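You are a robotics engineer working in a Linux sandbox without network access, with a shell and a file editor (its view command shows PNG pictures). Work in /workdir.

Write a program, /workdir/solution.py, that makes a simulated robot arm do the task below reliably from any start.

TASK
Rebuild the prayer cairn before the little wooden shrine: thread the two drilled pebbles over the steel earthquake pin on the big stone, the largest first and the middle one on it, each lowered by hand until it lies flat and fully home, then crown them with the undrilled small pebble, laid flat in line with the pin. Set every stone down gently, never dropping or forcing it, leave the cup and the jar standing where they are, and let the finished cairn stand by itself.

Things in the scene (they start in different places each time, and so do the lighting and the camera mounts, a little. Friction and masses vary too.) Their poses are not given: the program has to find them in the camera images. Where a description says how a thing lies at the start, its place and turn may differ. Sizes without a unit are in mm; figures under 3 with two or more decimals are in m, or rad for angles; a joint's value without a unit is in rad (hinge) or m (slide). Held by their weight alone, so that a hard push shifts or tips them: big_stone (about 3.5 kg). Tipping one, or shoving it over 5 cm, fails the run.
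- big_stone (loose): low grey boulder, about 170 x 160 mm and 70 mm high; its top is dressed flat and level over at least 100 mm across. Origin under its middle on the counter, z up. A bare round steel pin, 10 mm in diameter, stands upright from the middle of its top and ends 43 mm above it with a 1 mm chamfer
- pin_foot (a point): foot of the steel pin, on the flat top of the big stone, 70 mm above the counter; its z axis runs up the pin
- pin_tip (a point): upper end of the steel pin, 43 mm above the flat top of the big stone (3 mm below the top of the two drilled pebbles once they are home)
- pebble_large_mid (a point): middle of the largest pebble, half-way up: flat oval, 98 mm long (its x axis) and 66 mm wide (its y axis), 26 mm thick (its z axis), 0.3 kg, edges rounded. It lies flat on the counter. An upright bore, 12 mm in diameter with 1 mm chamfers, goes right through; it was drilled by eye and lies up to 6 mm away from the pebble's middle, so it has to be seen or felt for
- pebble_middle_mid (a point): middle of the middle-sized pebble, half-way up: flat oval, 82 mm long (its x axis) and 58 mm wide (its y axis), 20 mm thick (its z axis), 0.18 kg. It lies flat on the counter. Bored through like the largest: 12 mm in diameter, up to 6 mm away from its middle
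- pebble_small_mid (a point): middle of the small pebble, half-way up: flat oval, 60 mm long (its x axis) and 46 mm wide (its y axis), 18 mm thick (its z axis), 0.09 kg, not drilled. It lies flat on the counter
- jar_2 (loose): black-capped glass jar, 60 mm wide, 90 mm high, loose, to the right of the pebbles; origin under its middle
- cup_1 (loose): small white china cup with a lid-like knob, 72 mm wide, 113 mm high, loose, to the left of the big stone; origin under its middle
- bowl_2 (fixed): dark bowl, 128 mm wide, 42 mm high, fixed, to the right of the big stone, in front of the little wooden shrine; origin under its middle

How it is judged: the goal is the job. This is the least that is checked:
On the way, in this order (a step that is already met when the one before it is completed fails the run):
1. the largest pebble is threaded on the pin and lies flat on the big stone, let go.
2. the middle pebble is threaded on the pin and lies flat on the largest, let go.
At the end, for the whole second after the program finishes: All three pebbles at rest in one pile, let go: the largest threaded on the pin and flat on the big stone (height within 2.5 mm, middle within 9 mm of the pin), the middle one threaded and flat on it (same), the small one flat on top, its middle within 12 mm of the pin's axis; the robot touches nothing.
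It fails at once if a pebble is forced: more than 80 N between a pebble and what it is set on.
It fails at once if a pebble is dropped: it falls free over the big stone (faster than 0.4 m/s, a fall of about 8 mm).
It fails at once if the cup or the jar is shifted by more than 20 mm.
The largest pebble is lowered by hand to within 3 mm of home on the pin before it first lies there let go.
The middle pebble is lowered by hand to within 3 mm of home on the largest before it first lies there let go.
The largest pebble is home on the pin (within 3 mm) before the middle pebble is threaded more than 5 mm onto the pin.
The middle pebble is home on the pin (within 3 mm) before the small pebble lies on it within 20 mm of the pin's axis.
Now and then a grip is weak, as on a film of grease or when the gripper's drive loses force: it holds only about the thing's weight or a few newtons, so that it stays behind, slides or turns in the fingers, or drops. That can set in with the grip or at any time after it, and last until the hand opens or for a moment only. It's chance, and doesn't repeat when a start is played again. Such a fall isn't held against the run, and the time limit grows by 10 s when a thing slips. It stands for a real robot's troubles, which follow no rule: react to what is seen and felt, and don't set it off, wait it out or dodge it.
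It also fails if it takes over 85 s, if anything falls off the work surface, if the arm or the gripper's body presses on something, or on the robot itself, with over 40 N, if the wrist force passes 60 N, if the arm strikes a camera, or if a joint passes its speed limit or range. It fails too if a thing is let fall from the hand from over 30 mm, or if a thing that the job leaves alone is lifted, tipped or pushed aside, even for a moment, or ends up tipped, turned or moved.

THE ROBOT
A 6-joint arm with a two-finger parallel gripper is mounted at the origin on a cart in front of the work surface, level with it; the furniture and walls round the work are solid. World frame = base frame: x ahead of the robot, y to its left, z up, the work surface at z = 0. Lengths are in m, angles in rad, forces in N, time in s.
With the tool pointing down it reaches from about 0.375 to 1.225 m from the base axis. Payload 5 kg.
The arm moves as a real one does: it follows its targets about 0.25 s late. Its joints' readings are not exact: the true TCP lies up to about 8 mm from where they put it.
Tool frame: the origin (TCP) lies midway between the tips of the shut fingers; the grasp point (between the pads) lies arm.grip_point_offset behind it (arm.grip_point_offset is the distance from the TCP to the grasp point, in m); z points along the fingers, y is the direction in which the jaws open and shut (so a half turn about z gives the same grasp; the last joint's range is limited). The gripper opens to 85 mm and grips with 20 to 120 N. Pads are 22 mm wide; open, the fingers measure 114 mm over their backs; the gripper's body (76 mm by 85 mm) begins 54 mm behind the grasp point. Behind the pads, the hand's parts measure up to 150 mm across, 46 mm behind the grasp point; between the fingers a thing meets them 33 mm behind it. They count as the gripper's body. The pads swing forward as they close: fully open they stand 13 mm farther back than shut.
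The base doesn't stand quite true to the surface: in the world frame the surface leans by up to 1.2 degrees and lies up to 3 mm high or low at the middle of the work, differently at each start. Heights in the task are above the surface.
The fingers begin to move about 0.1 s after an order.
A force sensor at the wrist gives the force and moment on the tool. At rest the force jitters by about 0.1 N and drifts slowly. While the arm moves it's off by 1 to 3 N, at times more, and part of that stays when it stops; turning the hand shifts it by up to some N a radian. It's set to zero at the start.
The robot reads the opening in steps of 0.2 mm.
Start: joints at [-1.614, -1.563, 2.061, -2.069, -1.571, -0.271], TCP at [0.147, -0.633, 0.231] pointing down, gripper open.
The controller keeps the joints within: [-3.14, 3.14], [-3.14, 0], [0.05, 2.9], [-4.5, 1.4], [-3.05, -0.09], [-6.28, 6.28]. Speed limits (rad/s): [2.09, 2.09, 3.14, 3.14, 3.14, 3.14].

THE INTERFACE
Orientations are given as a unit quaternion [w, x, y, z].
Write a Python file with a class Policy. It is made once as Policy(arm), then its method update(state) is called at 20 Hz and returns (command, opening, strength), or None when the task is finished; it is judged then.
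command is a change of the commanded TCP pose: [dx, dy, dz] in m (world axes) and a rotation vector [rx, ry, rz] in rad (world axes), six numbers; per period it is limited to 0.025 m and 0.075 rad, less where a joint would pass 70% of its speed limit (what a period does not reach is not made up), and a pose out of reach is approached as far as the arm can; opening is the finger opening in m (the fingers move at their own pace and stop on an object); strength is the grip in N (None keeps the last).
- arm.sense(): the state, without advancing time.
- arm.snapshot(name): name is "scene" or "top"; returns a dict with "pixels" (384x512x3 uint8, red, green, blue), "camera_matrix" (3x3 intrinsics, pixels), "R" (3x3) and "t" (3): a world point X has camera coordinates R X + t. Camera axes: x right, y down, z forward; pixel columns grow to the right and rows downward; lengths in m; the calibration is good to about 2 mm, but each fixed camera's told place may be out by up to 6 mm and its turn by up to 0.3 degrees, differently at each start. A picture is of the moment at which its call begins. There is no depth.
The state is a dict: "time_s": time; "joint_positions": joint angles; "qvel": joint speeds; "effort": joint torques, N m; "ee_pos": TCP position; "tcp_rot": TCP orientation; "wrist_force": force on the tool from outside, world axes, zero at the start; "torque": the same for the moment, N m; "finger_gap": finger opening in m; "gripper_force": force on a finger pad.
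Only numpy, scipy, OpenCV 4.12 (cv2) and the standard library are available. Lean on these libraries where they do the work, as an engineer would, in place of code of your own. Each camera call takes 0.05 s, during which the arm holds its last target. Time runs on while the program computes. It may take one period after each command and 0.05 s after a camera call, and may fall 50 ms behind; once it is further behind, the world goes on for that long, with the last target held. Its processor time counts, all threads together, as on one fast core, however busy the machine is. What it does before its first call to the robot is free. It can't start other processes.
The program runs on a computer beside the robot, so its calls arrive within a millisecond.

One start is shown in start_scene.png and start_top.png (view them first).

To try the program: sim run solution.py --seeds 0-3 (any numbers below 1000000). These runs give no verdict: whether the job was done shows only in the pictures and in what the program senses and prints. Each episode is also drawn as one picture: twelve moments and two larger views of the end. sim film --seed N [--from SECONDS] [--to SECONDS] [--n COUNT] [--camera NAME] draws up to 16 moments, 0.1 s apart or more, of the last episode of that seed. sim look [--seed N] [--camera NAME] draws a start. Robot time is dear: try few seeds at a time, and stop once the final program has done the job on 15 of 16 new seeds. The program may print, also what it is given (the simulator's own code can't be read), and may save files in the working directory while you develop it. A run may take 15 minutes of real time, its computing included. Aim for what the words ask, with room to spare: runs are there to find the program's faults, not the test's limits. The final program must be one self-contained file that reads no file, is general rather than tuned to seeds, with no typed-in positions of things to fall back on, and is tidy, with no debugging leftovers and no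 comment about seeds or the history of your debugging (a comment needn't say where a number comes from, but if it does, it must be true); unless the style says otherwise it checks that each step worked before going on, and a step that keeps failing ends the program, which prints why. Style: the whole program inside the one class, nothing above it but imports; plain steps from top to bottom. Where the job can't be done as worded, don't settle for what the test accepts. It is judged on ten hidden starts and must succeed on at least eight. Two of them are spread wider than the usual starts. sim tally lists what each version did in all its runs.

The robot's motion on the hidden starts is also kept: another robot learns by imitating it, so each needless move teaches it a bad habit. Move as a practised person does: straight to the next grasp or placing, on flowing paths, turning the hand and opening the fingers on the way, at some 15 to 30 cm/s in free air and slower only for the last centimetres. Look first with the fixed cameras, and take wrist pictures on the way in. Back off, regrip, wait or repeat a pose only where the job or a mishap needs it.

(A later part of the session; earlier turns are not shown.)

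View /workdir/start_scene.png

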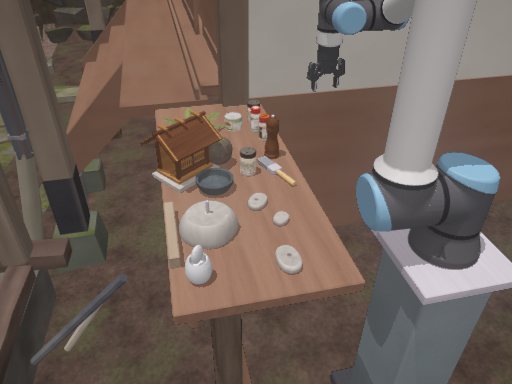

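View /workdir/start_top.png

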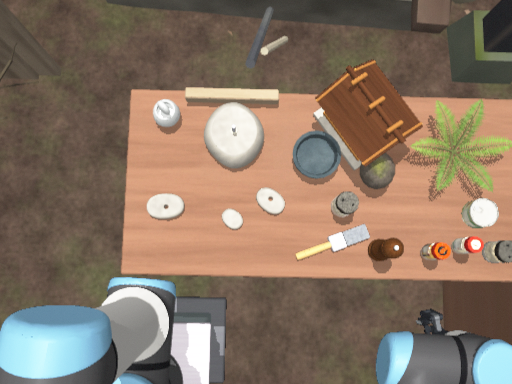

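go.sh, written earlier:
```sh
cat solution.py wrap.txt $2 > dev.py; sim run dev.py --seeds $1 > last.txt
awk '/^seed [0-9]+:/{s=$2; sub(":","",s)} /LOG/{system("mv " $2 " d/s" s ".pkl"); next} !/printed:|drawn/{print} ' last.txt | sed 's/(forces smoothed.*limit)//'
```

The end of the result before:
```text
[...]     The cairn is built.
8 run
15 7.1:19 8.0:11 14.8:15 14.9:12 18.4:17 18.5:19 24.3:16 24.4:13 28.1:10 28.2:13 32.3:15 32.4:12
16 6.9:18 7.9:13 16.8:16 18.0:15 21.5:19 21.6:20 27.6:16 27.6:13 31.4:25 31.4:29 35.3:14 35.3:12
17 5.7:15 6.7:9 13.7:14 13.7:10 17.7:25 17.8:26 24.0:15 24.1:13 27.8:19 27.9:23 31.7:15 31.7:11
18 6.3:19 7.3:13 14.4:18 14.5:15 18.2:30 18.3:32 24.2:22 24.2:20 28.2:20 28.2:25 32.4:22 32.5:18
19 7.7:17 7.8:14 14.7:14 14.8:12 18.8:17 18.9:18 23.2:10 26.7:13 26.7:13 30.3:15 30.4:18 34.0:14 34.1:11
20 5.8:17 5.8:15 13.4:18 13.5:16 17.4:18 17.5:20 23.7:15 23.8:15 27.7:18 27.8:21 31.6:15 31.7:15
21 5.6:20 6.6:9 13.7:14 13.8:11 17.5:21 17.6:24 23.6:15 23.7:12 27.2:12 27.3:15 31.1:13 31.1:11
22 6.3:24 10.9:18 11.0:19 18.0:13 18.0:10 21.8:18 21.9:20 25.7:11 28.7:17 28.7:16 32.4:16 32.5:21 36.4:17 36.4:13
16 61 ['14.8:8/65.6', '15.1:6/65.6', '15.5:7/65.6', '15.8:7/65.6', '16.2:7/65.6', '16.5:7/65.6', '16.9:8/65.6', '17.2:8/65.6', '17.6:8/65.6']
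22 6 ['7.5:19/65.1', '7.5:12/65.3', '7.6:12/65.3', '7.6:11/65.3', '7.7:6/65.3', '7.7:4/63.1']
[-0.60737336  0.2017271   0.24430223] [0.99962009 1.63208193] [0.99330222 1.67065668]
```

```bash
cd /workdir; python3 v7.py 16 11.5 18 4; python3 v7.py 22 7.3 9 2; python3 v11.py 16 18 19 22
```

View /workdir/z.png

```text
11.53 thread/descend [ 647.  -198.5  118.4] [ 0.2 -0.1 -1.7] [-0.5  0.2 -3.3] [ 1.1 -0.5  0.6] 64.0 58
11.73 thread/descend [ 647.  -198.5  117. ] [ 0.2 -0.1 -1.7] [-0.7 -0.1 -3.6] [ 0.3 -0.9  2.4] 64.0 58
11.93 thread/descend [ 647.  -198.5  115.6] [ 0.2 -0.1 -1.7] [-0.7  0.3 -3.4] [ 0.1 -0.9  0.6] 64.0 58
12.13 thread/descend [ 647.  -198.5  114.2] [ 0.2 -0.1 -1.7] [-0.9  0.  -3.4] [1.4 1.3 2.6] 64.0 58
12.33 thread/descend [ 647.  -198.5  112.8] [ 0.2 -0.1 -1.7] [-1.1  0.1 -3. ] [-0.1  2.   2.7] 64.0 58
12.53 thread/descend [ 647.  -198.5  111.4] [ 0.2 -0.1 -2.4] [-0.9 -0.1 -3.1] [2.4 1.5 1.5] 64.0 58
12.73 thread/descend [ 647.  -198.5  109.6] [ 0.2 -0.1 -5. ] [-0.7 -0.4 -3.3] [0.7 0.  2. ] 64.0 58
12.93 thread/descend [ 647.  -198.5  106. ] [ 0.2 -0.1 -6.5] [-0.6  0.5 -3.2] [ 1.8 -0.6  1.1] 64.0 58
13.13 thread/descend [ 647.  -198.5  101.4] [ 0.2 -0.1 -6.8] [-0.9 -0.2 -3.3] [ 1.5 -0.8  2.9] 64.0 58
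13.33 thread/descend [ 647.  -198.5   96.4] [ 0.2 -0.1 -6.9] [-1.1 -0.  -3.4] [ 1.  -0.4  1.9] 64.0 58
13.53 set_down/descend [ 647.  -198.5   91.4] [ 0.2 -0.1 -6.6] [-0.4 -0.2 -3. ] [0.8 0.1 1.1] 64.0 58
13.73 set_down/descend [ 647.  -198.5   86.7] [ 0.2 -0.1 -4.4] [-0.7 -0.3 -3.2] [-0.5 -0.7  1.9] 64.0 58
13.93 set_down/descend [ 647.  -198.5   83.3] [ 0.2 -0.1 -2.4] [-0.8 -0.2 -3.4] [ 0.6 -1.9  1.8] 64.0 58
14.13 set_down/descend [ 647.  -198.5   81.4] [ 0.2 -0.1 -1.9] [-0.9 -0.3 -3.2] [-0.8 -0.2  2.1] 64.0 58
14.33 set_down/descend [ 647.  -198.5   79.9] [ 0.2 -0.1 -1.8] [-0.8  0.  -3.4] [ 1.  -1.3  2.1] 64.0 58
14.53 set_down/descend [ 647.3 -198.6   78.8] [-0.1 -0.   2. ] [-4.1  3.6  7.1] [74.9 74.2 -1.2] 64.0 59
14.73 set_down/descend [ 647.4 -198.7   78.9] [-0.4  0.2 -0.3] [-1.7  0.4  3.5] [-7.8 12.8  0.9] 64.0 59
14.93 set_down/descend [ 647.  -198.5   78.6] [-0.  -0.  -0.7] [ 0.1 -0.1 -1.4] [ -3.6 -25.    3.5] 65.6 6
15.13 set_down/descend [ 647.  -198.4   78.1] [-0.  -0.1 -1. ] [-0.8  1.8  0.5] [44.2 -9.5  5.2] 65.6 6
15.33 set_down/descend [ 647.  -198.4   77.6] [-0.2  0.1 -1.2] [-3.8  1.4  4.8] [36.9 71.8  1.8] 65.6 7
15.53 set_down/descend [ 646.9 -198.4   76.8] [-0.4  0.1 -1.3] [-4.4  0.6  5.3] [21.3 88.6  1. ] 65.6 7
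15.73 set_down/descend [ 646.8 -198.6   76.4] [-0.9  0.3 -1.6] [-6.1  2.  13. ] [ 63.1 171.5   0.4] 65.6 7
15.93 set_down/descend [ 646.7 -198.6   75.9] [-1.1  0.4 -2. ] [-2.6  1.8 13.8] [58.8 59.2  2.2] 65.6 7
16.13 set_down/descend [ 646.6 -198.7   75.3] [-1.1  0.5 -2.2] [ 0.2  1.1 14.5] [ 38.1 -19.4   1.9] 65.6 7
16.33 set_down/settle [ 646.6 -198.8   74.7] [-1.1  0.6 -2.2] [ 0.3  0.1 14.2] [ 15.5 -29.1   1.1] 65.6 7
16.53 set_down/settle [ 646.6 -198.8   73.9] [-1.1  0.6 -1.8] [ 0.4 -0.  14.1] [  6.3 -28.2   2.1] 65.6 7
16.73 set_down/settle [ 646.6 -198.8   73.6] [-1.1  0.6 -1.4] [ 0.2 -0.2 14.6] [  4.5 -22.8   1.7] 65.6 8
16.93 set_down/settle [ 646.6 -198.8   73.5] [-1.1  0.6 -1.3] [-0.1  0.1 15.5] [ 10.3 -11.4   2.9] 65.6 8
17.13 set_down/settle [ 646.6 -198.8   73.4] [-1.1  0.6 -1.2] [-0.1 -0.1 15.2] [  7.1 -14.9   2.3] 65.6 8
17.33 set_down/settle [ 646.6 -198.8   73.4] [-1.1  0.6 -1.2] [-0.1 -0.1 15.2] [  7.8 -14.    2.8] 65.6 8
17.53 set_down/settle [ 646.6 -198.8   73.4] [-1.1  0.6 -1.2] [-0.2  0.1 15.1] [  8.3 -14.6   1.8] 65.6 8
17.73 set_down/settle [ 646.6 -198.8   73.4] [-1.1  0.6 -1.2] [ 0.  -0.1 15.3] [  8.5 -15.1   2.2] 65.6 8
7.31 carry/travel/move [ 481.3 -321.     2. ] [-0.2  0.3  1.4] [-1.   1.4  6.9] [30.  32.8 -0.2] 64.2 53
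7.41 carry/travel/move [ 481.3 -320.9    2.1] [-0.2  0.2  9.6] [ 0.6 -0.5 -0.4] [-17.1 -26.1  -0.7] 64.2 54
7.51 carry/travel/move [ 481.  -320.6    3.2] [ 0.1 -0.1 23.2] [ 0.1  0.1 -1.5] [  1.2 -14.7  -0.9] 65.3 12
7.61 carry/travel/move [ 481.  -320.6    8.3] [ 0.1 -0.1 37.9] [-0.   0.2 -1.5] [  1.4 -17.5  -0.4] 65.3 11
7.71 carry/travel/move [ 481.  -320.7   18.5] [ 0.  -0.  47.5] [-1.1  0.7  0.8] [ 0.5 24.8  0. ] 63.1 4
7.81 recover/still_holding [ 481.2 -320.9   33.2] [-0.1  0.2 32.8] [-0.7  0.5  0.2] [ 1.7  0.3 -0.3] 49.5 0
7.91 recover/still_holding [ 481.5 -321.2   48.3] [-0.4  0.5 17.7] [ 0.2 -0.   0.8] [ 0.3 -1.1 -0.5] 34.1 0
8.01 recover/still_holding [ 481.5 -321.1   57.6] [-0.4  0.4  8.4] [-0.1 -0.   1.5] [-0.2 -1.2 -0.9] 18.0 0
8.11 recover/hold [ 481.3 -321.    62.2] [-0.2  0.3  3.8] [-0.6  0.1  0.4] [ 1.7 -0.3 -0.4] 2.0 0
8.21 recover/hold [ 481.2 -320.8   64.3] [-0.1  0.1  1.7] [-0.4  0.   0.4] [ 0.6 -0.5 -0.2] 5.9 0
8.31 recover/move [ 481.1 -320.8   65.3] [-0.1  0.1  2.2] [-0.  -0.   0.6] [ 2.3 -0.8 -0.6] 20.9 0
8.41 recover/move [ 481.1 -320.7   65.7] [-0.   0.   8.8] [-0.2  0.1  0. ] [ 2.2 -1.  -0.5] 35.9 0
8.51 recover/settle [ 481.  -320.6   67.1] [ 0.1 -0.1 18.7] [-0.4 -0.  -0.8] [ 2.2  0.1 -0.9] 50.8 0
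8.61 recover/settle [ 481.  -320.6   71.5] [ 0.1 -0.1 24.2] [-0.6  0.4 -0.4] [ 0.6 -0.1  0.3] 65.3 0
8.71 recover/settle [ 481.1 -320.7   79.1] [ 0.  -0.  20.9] [-0.6  0.2  0.3] [ 0.9 -1.2 -1.3] 76.8 0
8.86 pick/sight_hand [ 481.2 -320.9   91. ] [ 0.1 -0.6  9. ] [-0.2 -0.   1.1] [-0.4 -1.5 -1.5] 77.0 0
```

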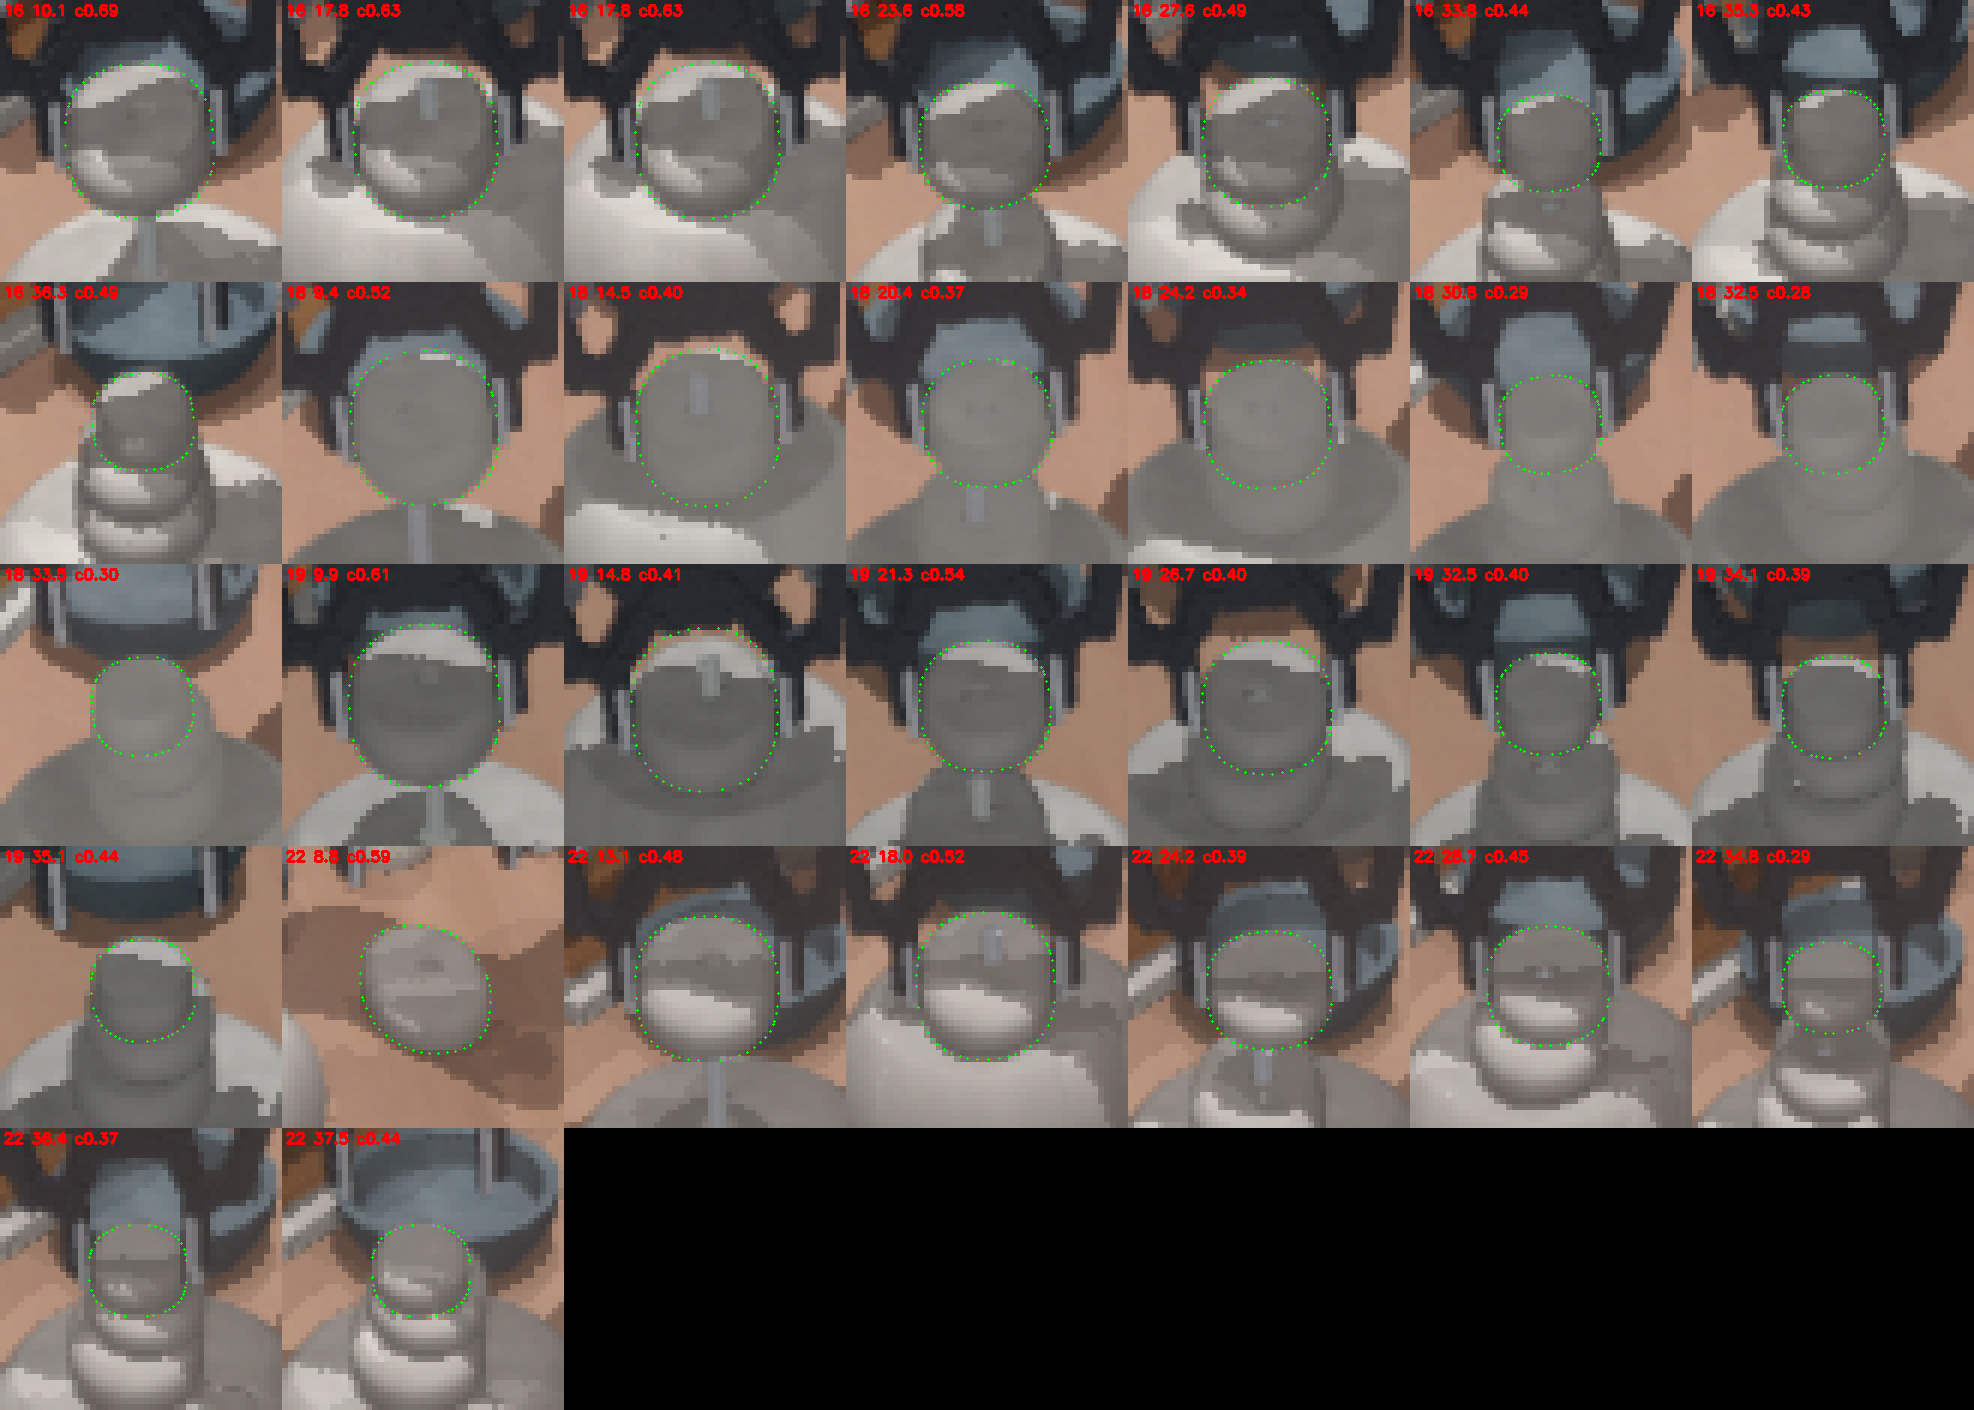

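```bash
cd /workdir; python3 - <<'E'
from ed import Ed
e=Ed('solution.py'); cut,rep=e.cut,e.rep
rep("(-1.7, -0.7, 0.7)","(-1.1, -0.7, 0.7)")
rep('''home - 0.003, 0.004, 18.0, comply=True)
            yield from self.settle(0.0005)
''','''home - 0.002, 0.005, 18.0, comply=True)
            yield from self.hold(0.2)
''')
rep('''            if force[2] > limit:
''','''            weak_grip = self.opening == 0.0 and self.state["gripper_force"] < self.GRIP / 2
            if force[2] > (2.5 if weak_grip else limit):  # a weak grip gives way before the usual limit
''')
cut("            for command in self.travel(np.array(spot)","                    top = self",'''            for count, command in enumerate(chain(self.travel(np.array(spot), self.aim[3]), self.hold(0.5))):
                yield command
                if count % 8 == 7:
''')
rep("import cycle","import chain, cycle")
cut("    def grip(","        if abs(self.state[\"finger_gap\"]",'''    def grip(self, pebble):
        """Shuts the fingers gently, rising a little as the pads swing forward so as not to press the pebble down."""
        yield from self.settle(0.002)
        for opening in [*(pebble.width + np.array([0.005, 0.002, 0.0, -0.001, -0.002, -0.003])), 0.0, 0.0, 0.0]:
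            self.opening = opening
            yield from self.step(self.aim + [0, 0, 0.0002, 0])
''')
rep('''        yield from self.grip(pebble)

        # The jaws centre the pebble across the hand; along the pads it stays where it lay.
        grasped = self.aim[:3] + self.offset
''','''        grasp_pose = self.aim
        yield from self.grip(pebble)

        # The jaws centre the pebble across the hand; along the pads it stays where it lay.
        grasped = grasp_pose[:3] + self.offset
''')
rep("pebble.grasp_pose = self.aim.copy()","pebble.grasp_pose = grasp_pose")
rep("self.aim[:3] + 0.004 * self.UP, 0.02","self.aim[:3] + 0.003 * self.UP, 0.02")
E
sed -i "s/print(s,'%.1f'%x\[4\],d,.*/print(s,'%.1f'%x[4],d,'%.2f %.2f'%(r[1],x[2][1])) if abs(d).max()>.1 or r[1]<.3 else 0/; /^    print()/d; /for a,b in zip/d; /grasp tcp/d; s/x\[1\],5,True/x[1],5,x[3]/" v13.py; python3 v13.py 2 3 5 6 7 9 10 14 15 16 17 18 19 20 21 22; python3 v10.py | awk '{print}' | grep -o "\[0\.[0-9]*, .*[0-9]\] \[" | cut -c1-18 | sort | head -3
cat > f3.txt <<'E'
_Q = Policy
class Policy(_Q):
    _done = set(); _until = -1
    def pick(s, p):
        s._peb = p; yield from super().pick(p)
    def update(s, st):
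        c = super().update(st); p = getattr(s, '_peb', None)
        if c is None or p is None: return c
        if p.name not in s._done and s._w.startswith('carry') and np.linalg.norm((s.tcp - s.pin_tip)[:2]) < {'largest': .15, 'middle': .02, 'small': .02}[p.name] and s.tcp[2] > .1:
            s._done.add(p.name); s._until = st['time_s'] + .2; s._p('FAULT')
        if st['time_s'] < s._until: return c[0], p.width + .003, c[2]
        return c
E
bash go.sh 23 f3.txt
```

```text
7 20.3 [ 0.  -0.2] 0.44 0.44
7 29.4 [-3.  3.] 0.28 0.30
7 31.4 [0.2 0.4] 0.42 0.44
15 10.1 [ 0.  -0.4] 0.65 0.67
16 10.1 [-0.2  0. ] 0.69 0.69
18 20.4 [0.2 0. ] 0.37 0.37
18 30.8 [0. 0.] 0.29 0.29
18 32.5 [0. 0.] 0.28 0.28
19 14.8 [1.  1.2] 0.39 0.41
22 34.8 [0. 0.] 0.29 0.29
[0.63, 0.68, 0.67]
[0.68, 0.73, 0.74]
[0.69, 0.68, 0.71]
seed 23: ran (47.34 s, 0.14 s of it while the program computed)
  peaks : {'wrist_N': 16.45, 'joint_speed': 0.42}
    0.0 shift [-5.5  5.9  0. ] plane [ 1.8 -1.9 -1.2] pin [ 644.9 -188.8  113.2] [-1.2  0.8  0. ]
    6.8 picked largest herr -0.2 gap 64.0 hold [-3.8  2.7  1.7]
    8.3 FAULT
    The largest pebble: it slipped from the fingers.
    8.7 RECOVER [ 602.6 -214.7  150.3] 55.9
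    12.6 -> loose
    15.7 picked largest herr -0.2 gap 64.2 hold [-3.9 -2.9  1.7]
    17.9   corr [ 2.4  1.3 -0. ] hold z 1.7 c 0.61 yaws -0.849 -1.677 q -0.921 -0.547
    22.6   home err 2.0 complied [0.9 1.2] seen True [0. 0.] 0.48
    26.4 picked middle herr -0.2 gap 55.9 hold [-2.7  2.1 -1.7]
    28.4 FAULT
    28.6   corr [2.  2.4 0. ] hold z -1.7 c 0.48 yaws -1.571 -1.677 q -0.324 -0.539
    The middle pebble: it slipped from the fingers.
    28.9 RECOVER [ 644.7 -184.6  142.1] 47.7
    29.4 -> in place
    33.8   home err 1.0 complied [0.6 1.3] seen True [1.4 1.6] 0.39
    37.6 picked small herr -0.2 gap 42.9 hold [ 0.   0.  -4.7]
    39.7 FAULT
    39.9   corr [-3. 19. -0.] hold z -4.7 c 0.37 yaws -1.885 -1.677 q -0.942 -0.543
    The small pebble: it slipped from the fingers.
    40.2 RECOVER [ 648.6 -185.7  149.3] 35.6
    Stopped: the small pebble is lost
1 run
```

```bash
cd /workdir; ls -t pics | head -1; cp pics/$(ls -t pics | head -1) z2.png; python3 v11.py 23
```

View /workdir/z2.png

View /workdir/z.png

```text
film_62_23.png
```

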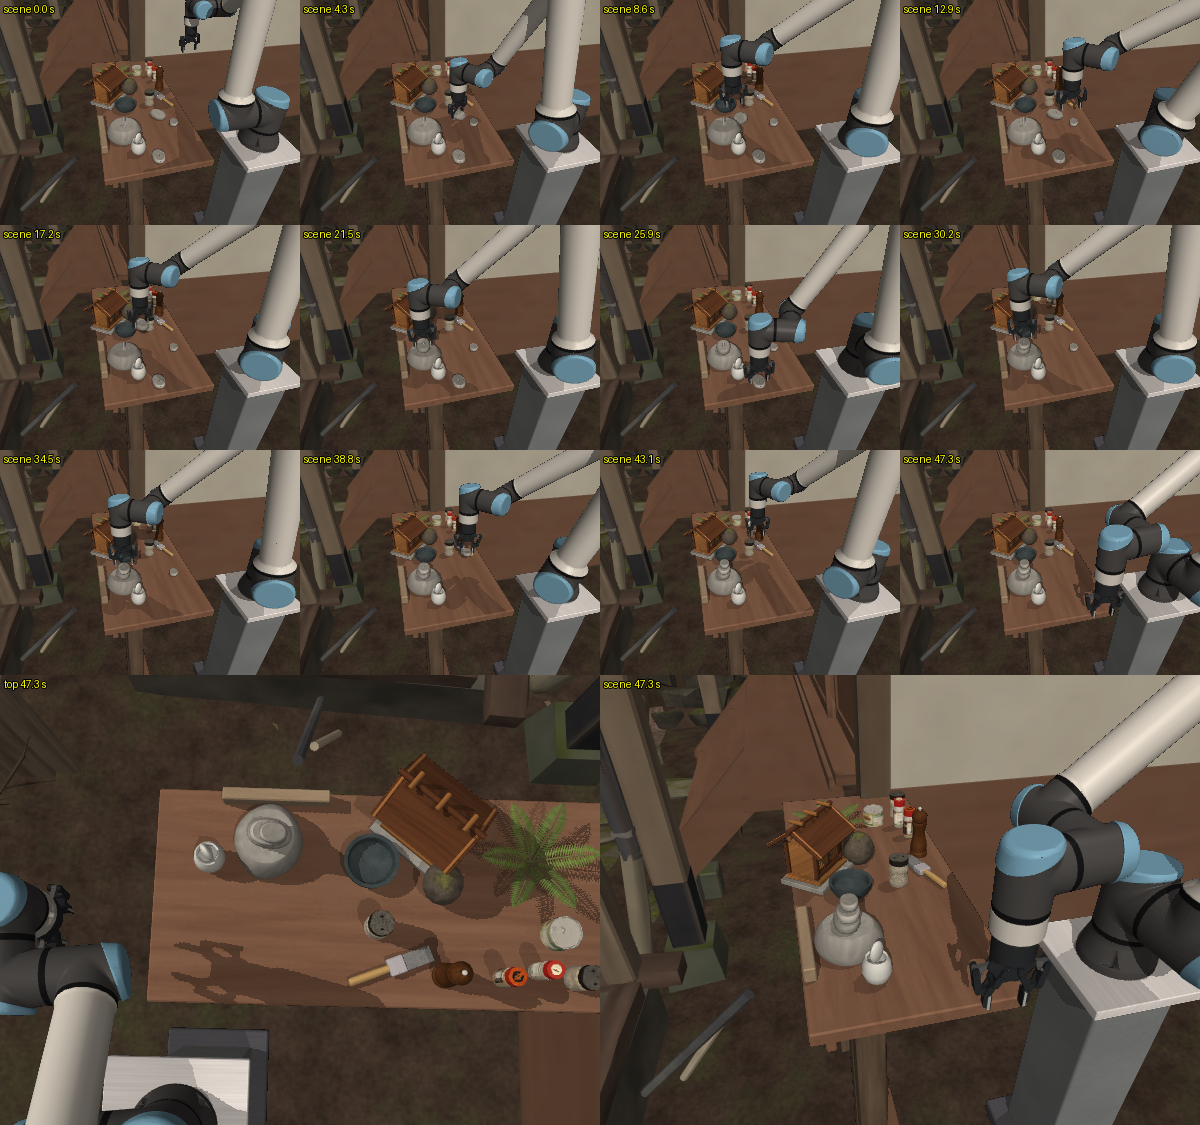

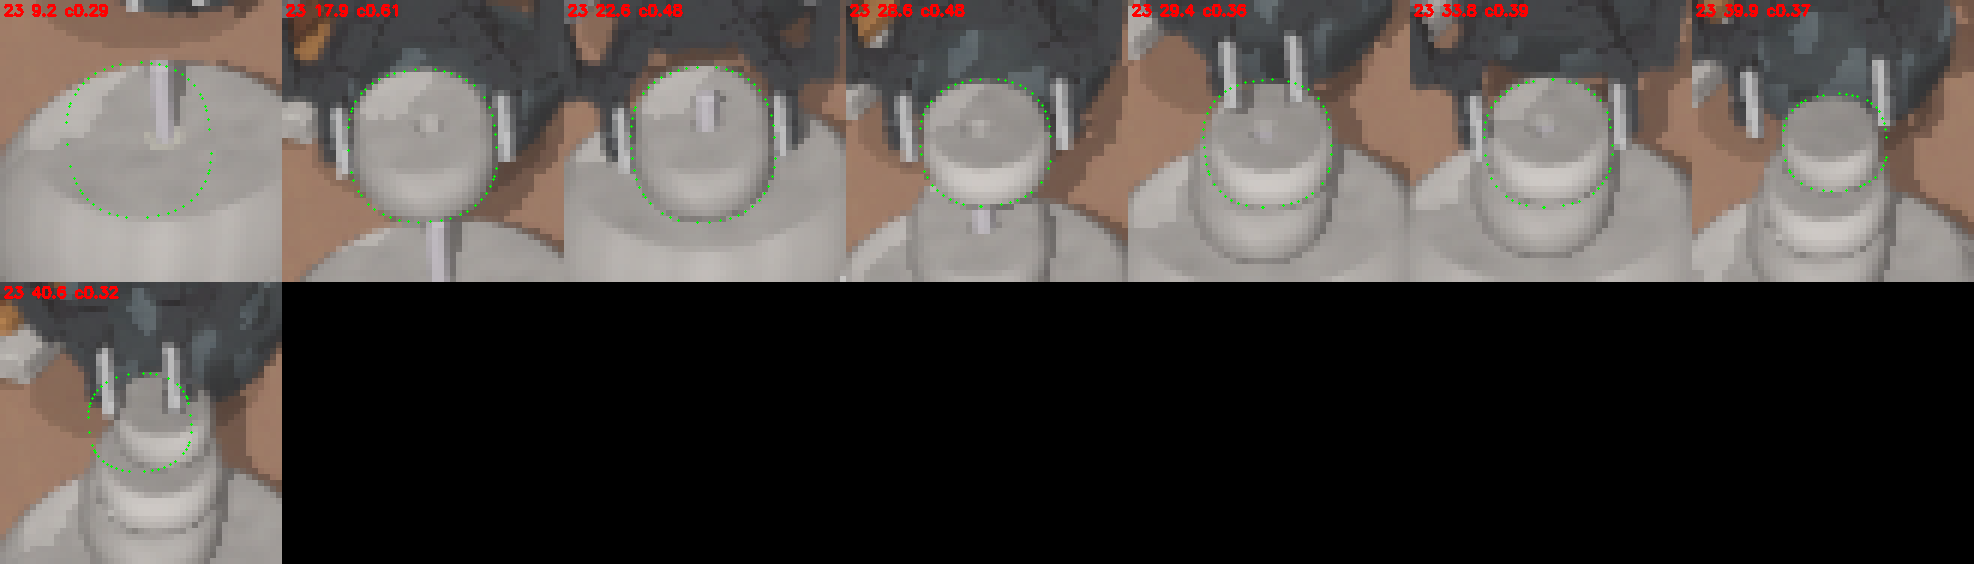

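```bash
cd /workdir; python3 - <<'E'
from ed import Ed
e=Ed('solution.py'); cut,rep=e.cut,e.rep
rep("yaw, reach, held=False):","yaw, reach, held=False, stride=0.2):")
rep("np.arange(-reach, reach + 0.1, 0.2)","np.arange(-reach, reach + stride / 2, stride)")
rep("[*xy, 0.10], 0.2, yaw","[*xy, max(0.10, floor + 0.05)], 0.2, yaw")
rep("self.recover(pebble)\n","self.recover(pebble, whereabouts)\n")
cut("    def recover(","    def still_holding",'''    def recover(self, pebble, whereabouts):
        """Frees the hand and finds the pebble again: "in place" if it slid there, else "loose"."""
        self.halt([*self.target[:2], max(self.target[2], self.tcp[2])])
        self.held_gap = None
        lifted = pebble.hold is not None
        left_behind = lifted and np.linalg.norm(self.tcp - pebble.grasp_pose[:3]) < 0.06
        if lifted and (yield from self.still_holding()):
            yield from self.put_back(pebble)
            left_behind = True
        self.opening = pebble.width + self.JAW_ROOM
        yield from self.hold(0.3)

        if left_behind:
            yield from self.move([*self.aim[:2], max(self.aim[2], pebble.mid[2] + 0.09)], 0.2)
            yield from self.settle(0.02)
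            mid = self.seen_near(pebble, pebble.mid, pebble.yaw, 0.012)
            if mid is not None:
                pebble.mid = mid
                return "loose"
        elif lifted and whereabouts == "loose" and np.linalg.norm((self.aim[:3] - self.pin_tip)[:2]) < 0.02:
            yield from self.hold(0.25)
            if self.seen_home(pebble):
                return "in place"

        for spot in ((0.42, -0.42), (0.42, 0.22)):  # to either side, out of the top camera's way
            for count, command in enumerate(chain(self.travel(np.array(spot), self.aim[3]), self.hold(0.5))):
                yield command
                if count % 8 == 7:
                    top = self.picture("top")
                    if self.find_pebble(pebble, top, self.stone_outlines(top)[1], self.counter(pebble.mid)):
                        return "loose"
            if self.find_on_cairn(pebble):
                return "loose"
        raise self.GiveUp(f"the {pebble.name} pebble is lost")

''')
rep("    def find_big_stone",'''    def find_on_cairn(self, pebble):
        """Looks for the pebble lying flat at its own level of the cairn, out of line or turned."""
        top, mid = self.picture("top"), pebble.seat + pebble.thickness / 2 * self.UP
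        yaws = np.linspace(0, np.pi, 30, endpoint=False)
        fits = [(*self.fit_outline(top, pebble, mid, yaw, 10, stride=0.5), yaw) for yaw in yaws]
        pixel, contrast, yaw = max(fits, key=lambda fit: fit[1])
        mid = self.cast(top, pixel, mid[2])
        self.cc = contrast, yaw, mid
        if contrast < 0.3 or self.seen_near(pebble, mid, yaw, 0.005, held=True) is None:
            return False
        if pebble.drilled:
            pebble.bore = self.heading(-yaw).apply(pebble.seat - mid) * [1, 1, 0]
        pebble.mid, pebble.yaw = mid, yaw
        return True

    def find_big_stone''')
e=Ed('wrap.txt')
e.rep("reach, held=False):","reach, held=False, stride=.2):"); e.rep("reach, held); s._d","reach, held, stride); s._d"); e.rep("        pickle.dump(('FIT'","        stride > .3 or pickle.dump(('FIT'"); e.rep("vars(v)), s._f); return r","vars(v)), s._f)\n        return r")
e.rep("def recover(s, p):","def recover(s, p, w):"); e.rep("super().recover(p)","super().recover(p, w)")
E
python3 - <<'E'
from off import *
ims=[]
for s,ts in (('s23',(12.3,26,37,43.2,47)),('s13',(42.9,)),('s14',(41.9,))):
  L,P,a,p,pb=start(s); T=[x for x in P if x[0]!='FIT' and x[1]=='top']
  for t in ts:
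    x=min(T,key=lambda x:abs(x[2]['time_s']-t)); a.c['top']=x[3]; p.seen_near=lambda *a,**k:1
    for b in pb:
        t0=time.time(); p.find_on_cairn(b); c,y,m=p.cc; print(s,'%.1f'%x[2]['time_s'],b.name,'%.2f'%c,'%.0f'%np.degrees(y),(m-p.pin_tip)[:2]*1e3,'%.2f'%(time.time()-t0))
        v=p.picture('top'); ims.append(draw(p,v,b,m,y,p.project(v,m),'%s %.2f'%(b.name,c)))
sheet(ims)
E
```

View /workdir/z.png

```text
s23 12.1 largest 0.38 48 [ 25.8 -24.8] 0.41
s23 12.1 middle 0.33 54 [ 25.  -10.6] 0.42
s23 12.1 small 0.35 114 [  0.8 -24.7] 0.44
s23 24.4 largest 0.39 48 [19.7  0.6] 0.45
s23 24.4 middle 0.36 84 [-2.5 -1.3] 0.40
s23 24.4 small 0.35 156 [ -8.4 -18.7] 0.41
s23 35.6 largest 0.43 66 [14.1 11.9] 0.43
s23 35.6 middle 0.38 78 [1.1 5. ] 0.47
s23 35.6 small 0.36 120 [-10.   -6.4] 0.45
s23 43.1 largest 0.39 126 [ 18.8 -12.2] 0.44
s23 43.1 middle 0.39 108 [-1.4  2.5] 0.45
s23 43.1 small 0.36 54 [-1.  -8.7] 0.45
s23 45.8 largest 0.39 126 [ 18.8 -12.2] 0.46
s23 45.8 middle 0.39 108 [-1.4  2.5] 0.45
s23 45.8 small 0.37 54 [-1.  -8.7] 0.46
s13 42.9 largest 0.51 84 [2.6 2.5] 0.45
s13 42.9 middle 0.40 0 [ 9.3 20.8] 0.46
s13 42.9 small 0.37 132 [-14.2 -21.6] 0.45
s14 42.0 largest 0.39 84 [25.8 -5.4] 0.53
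s14 42.0 middle 0.42 102 [25.9 15.6] 0.43
s14 42.0 small 0.45 36 [16.9 24. ] 0.44
```

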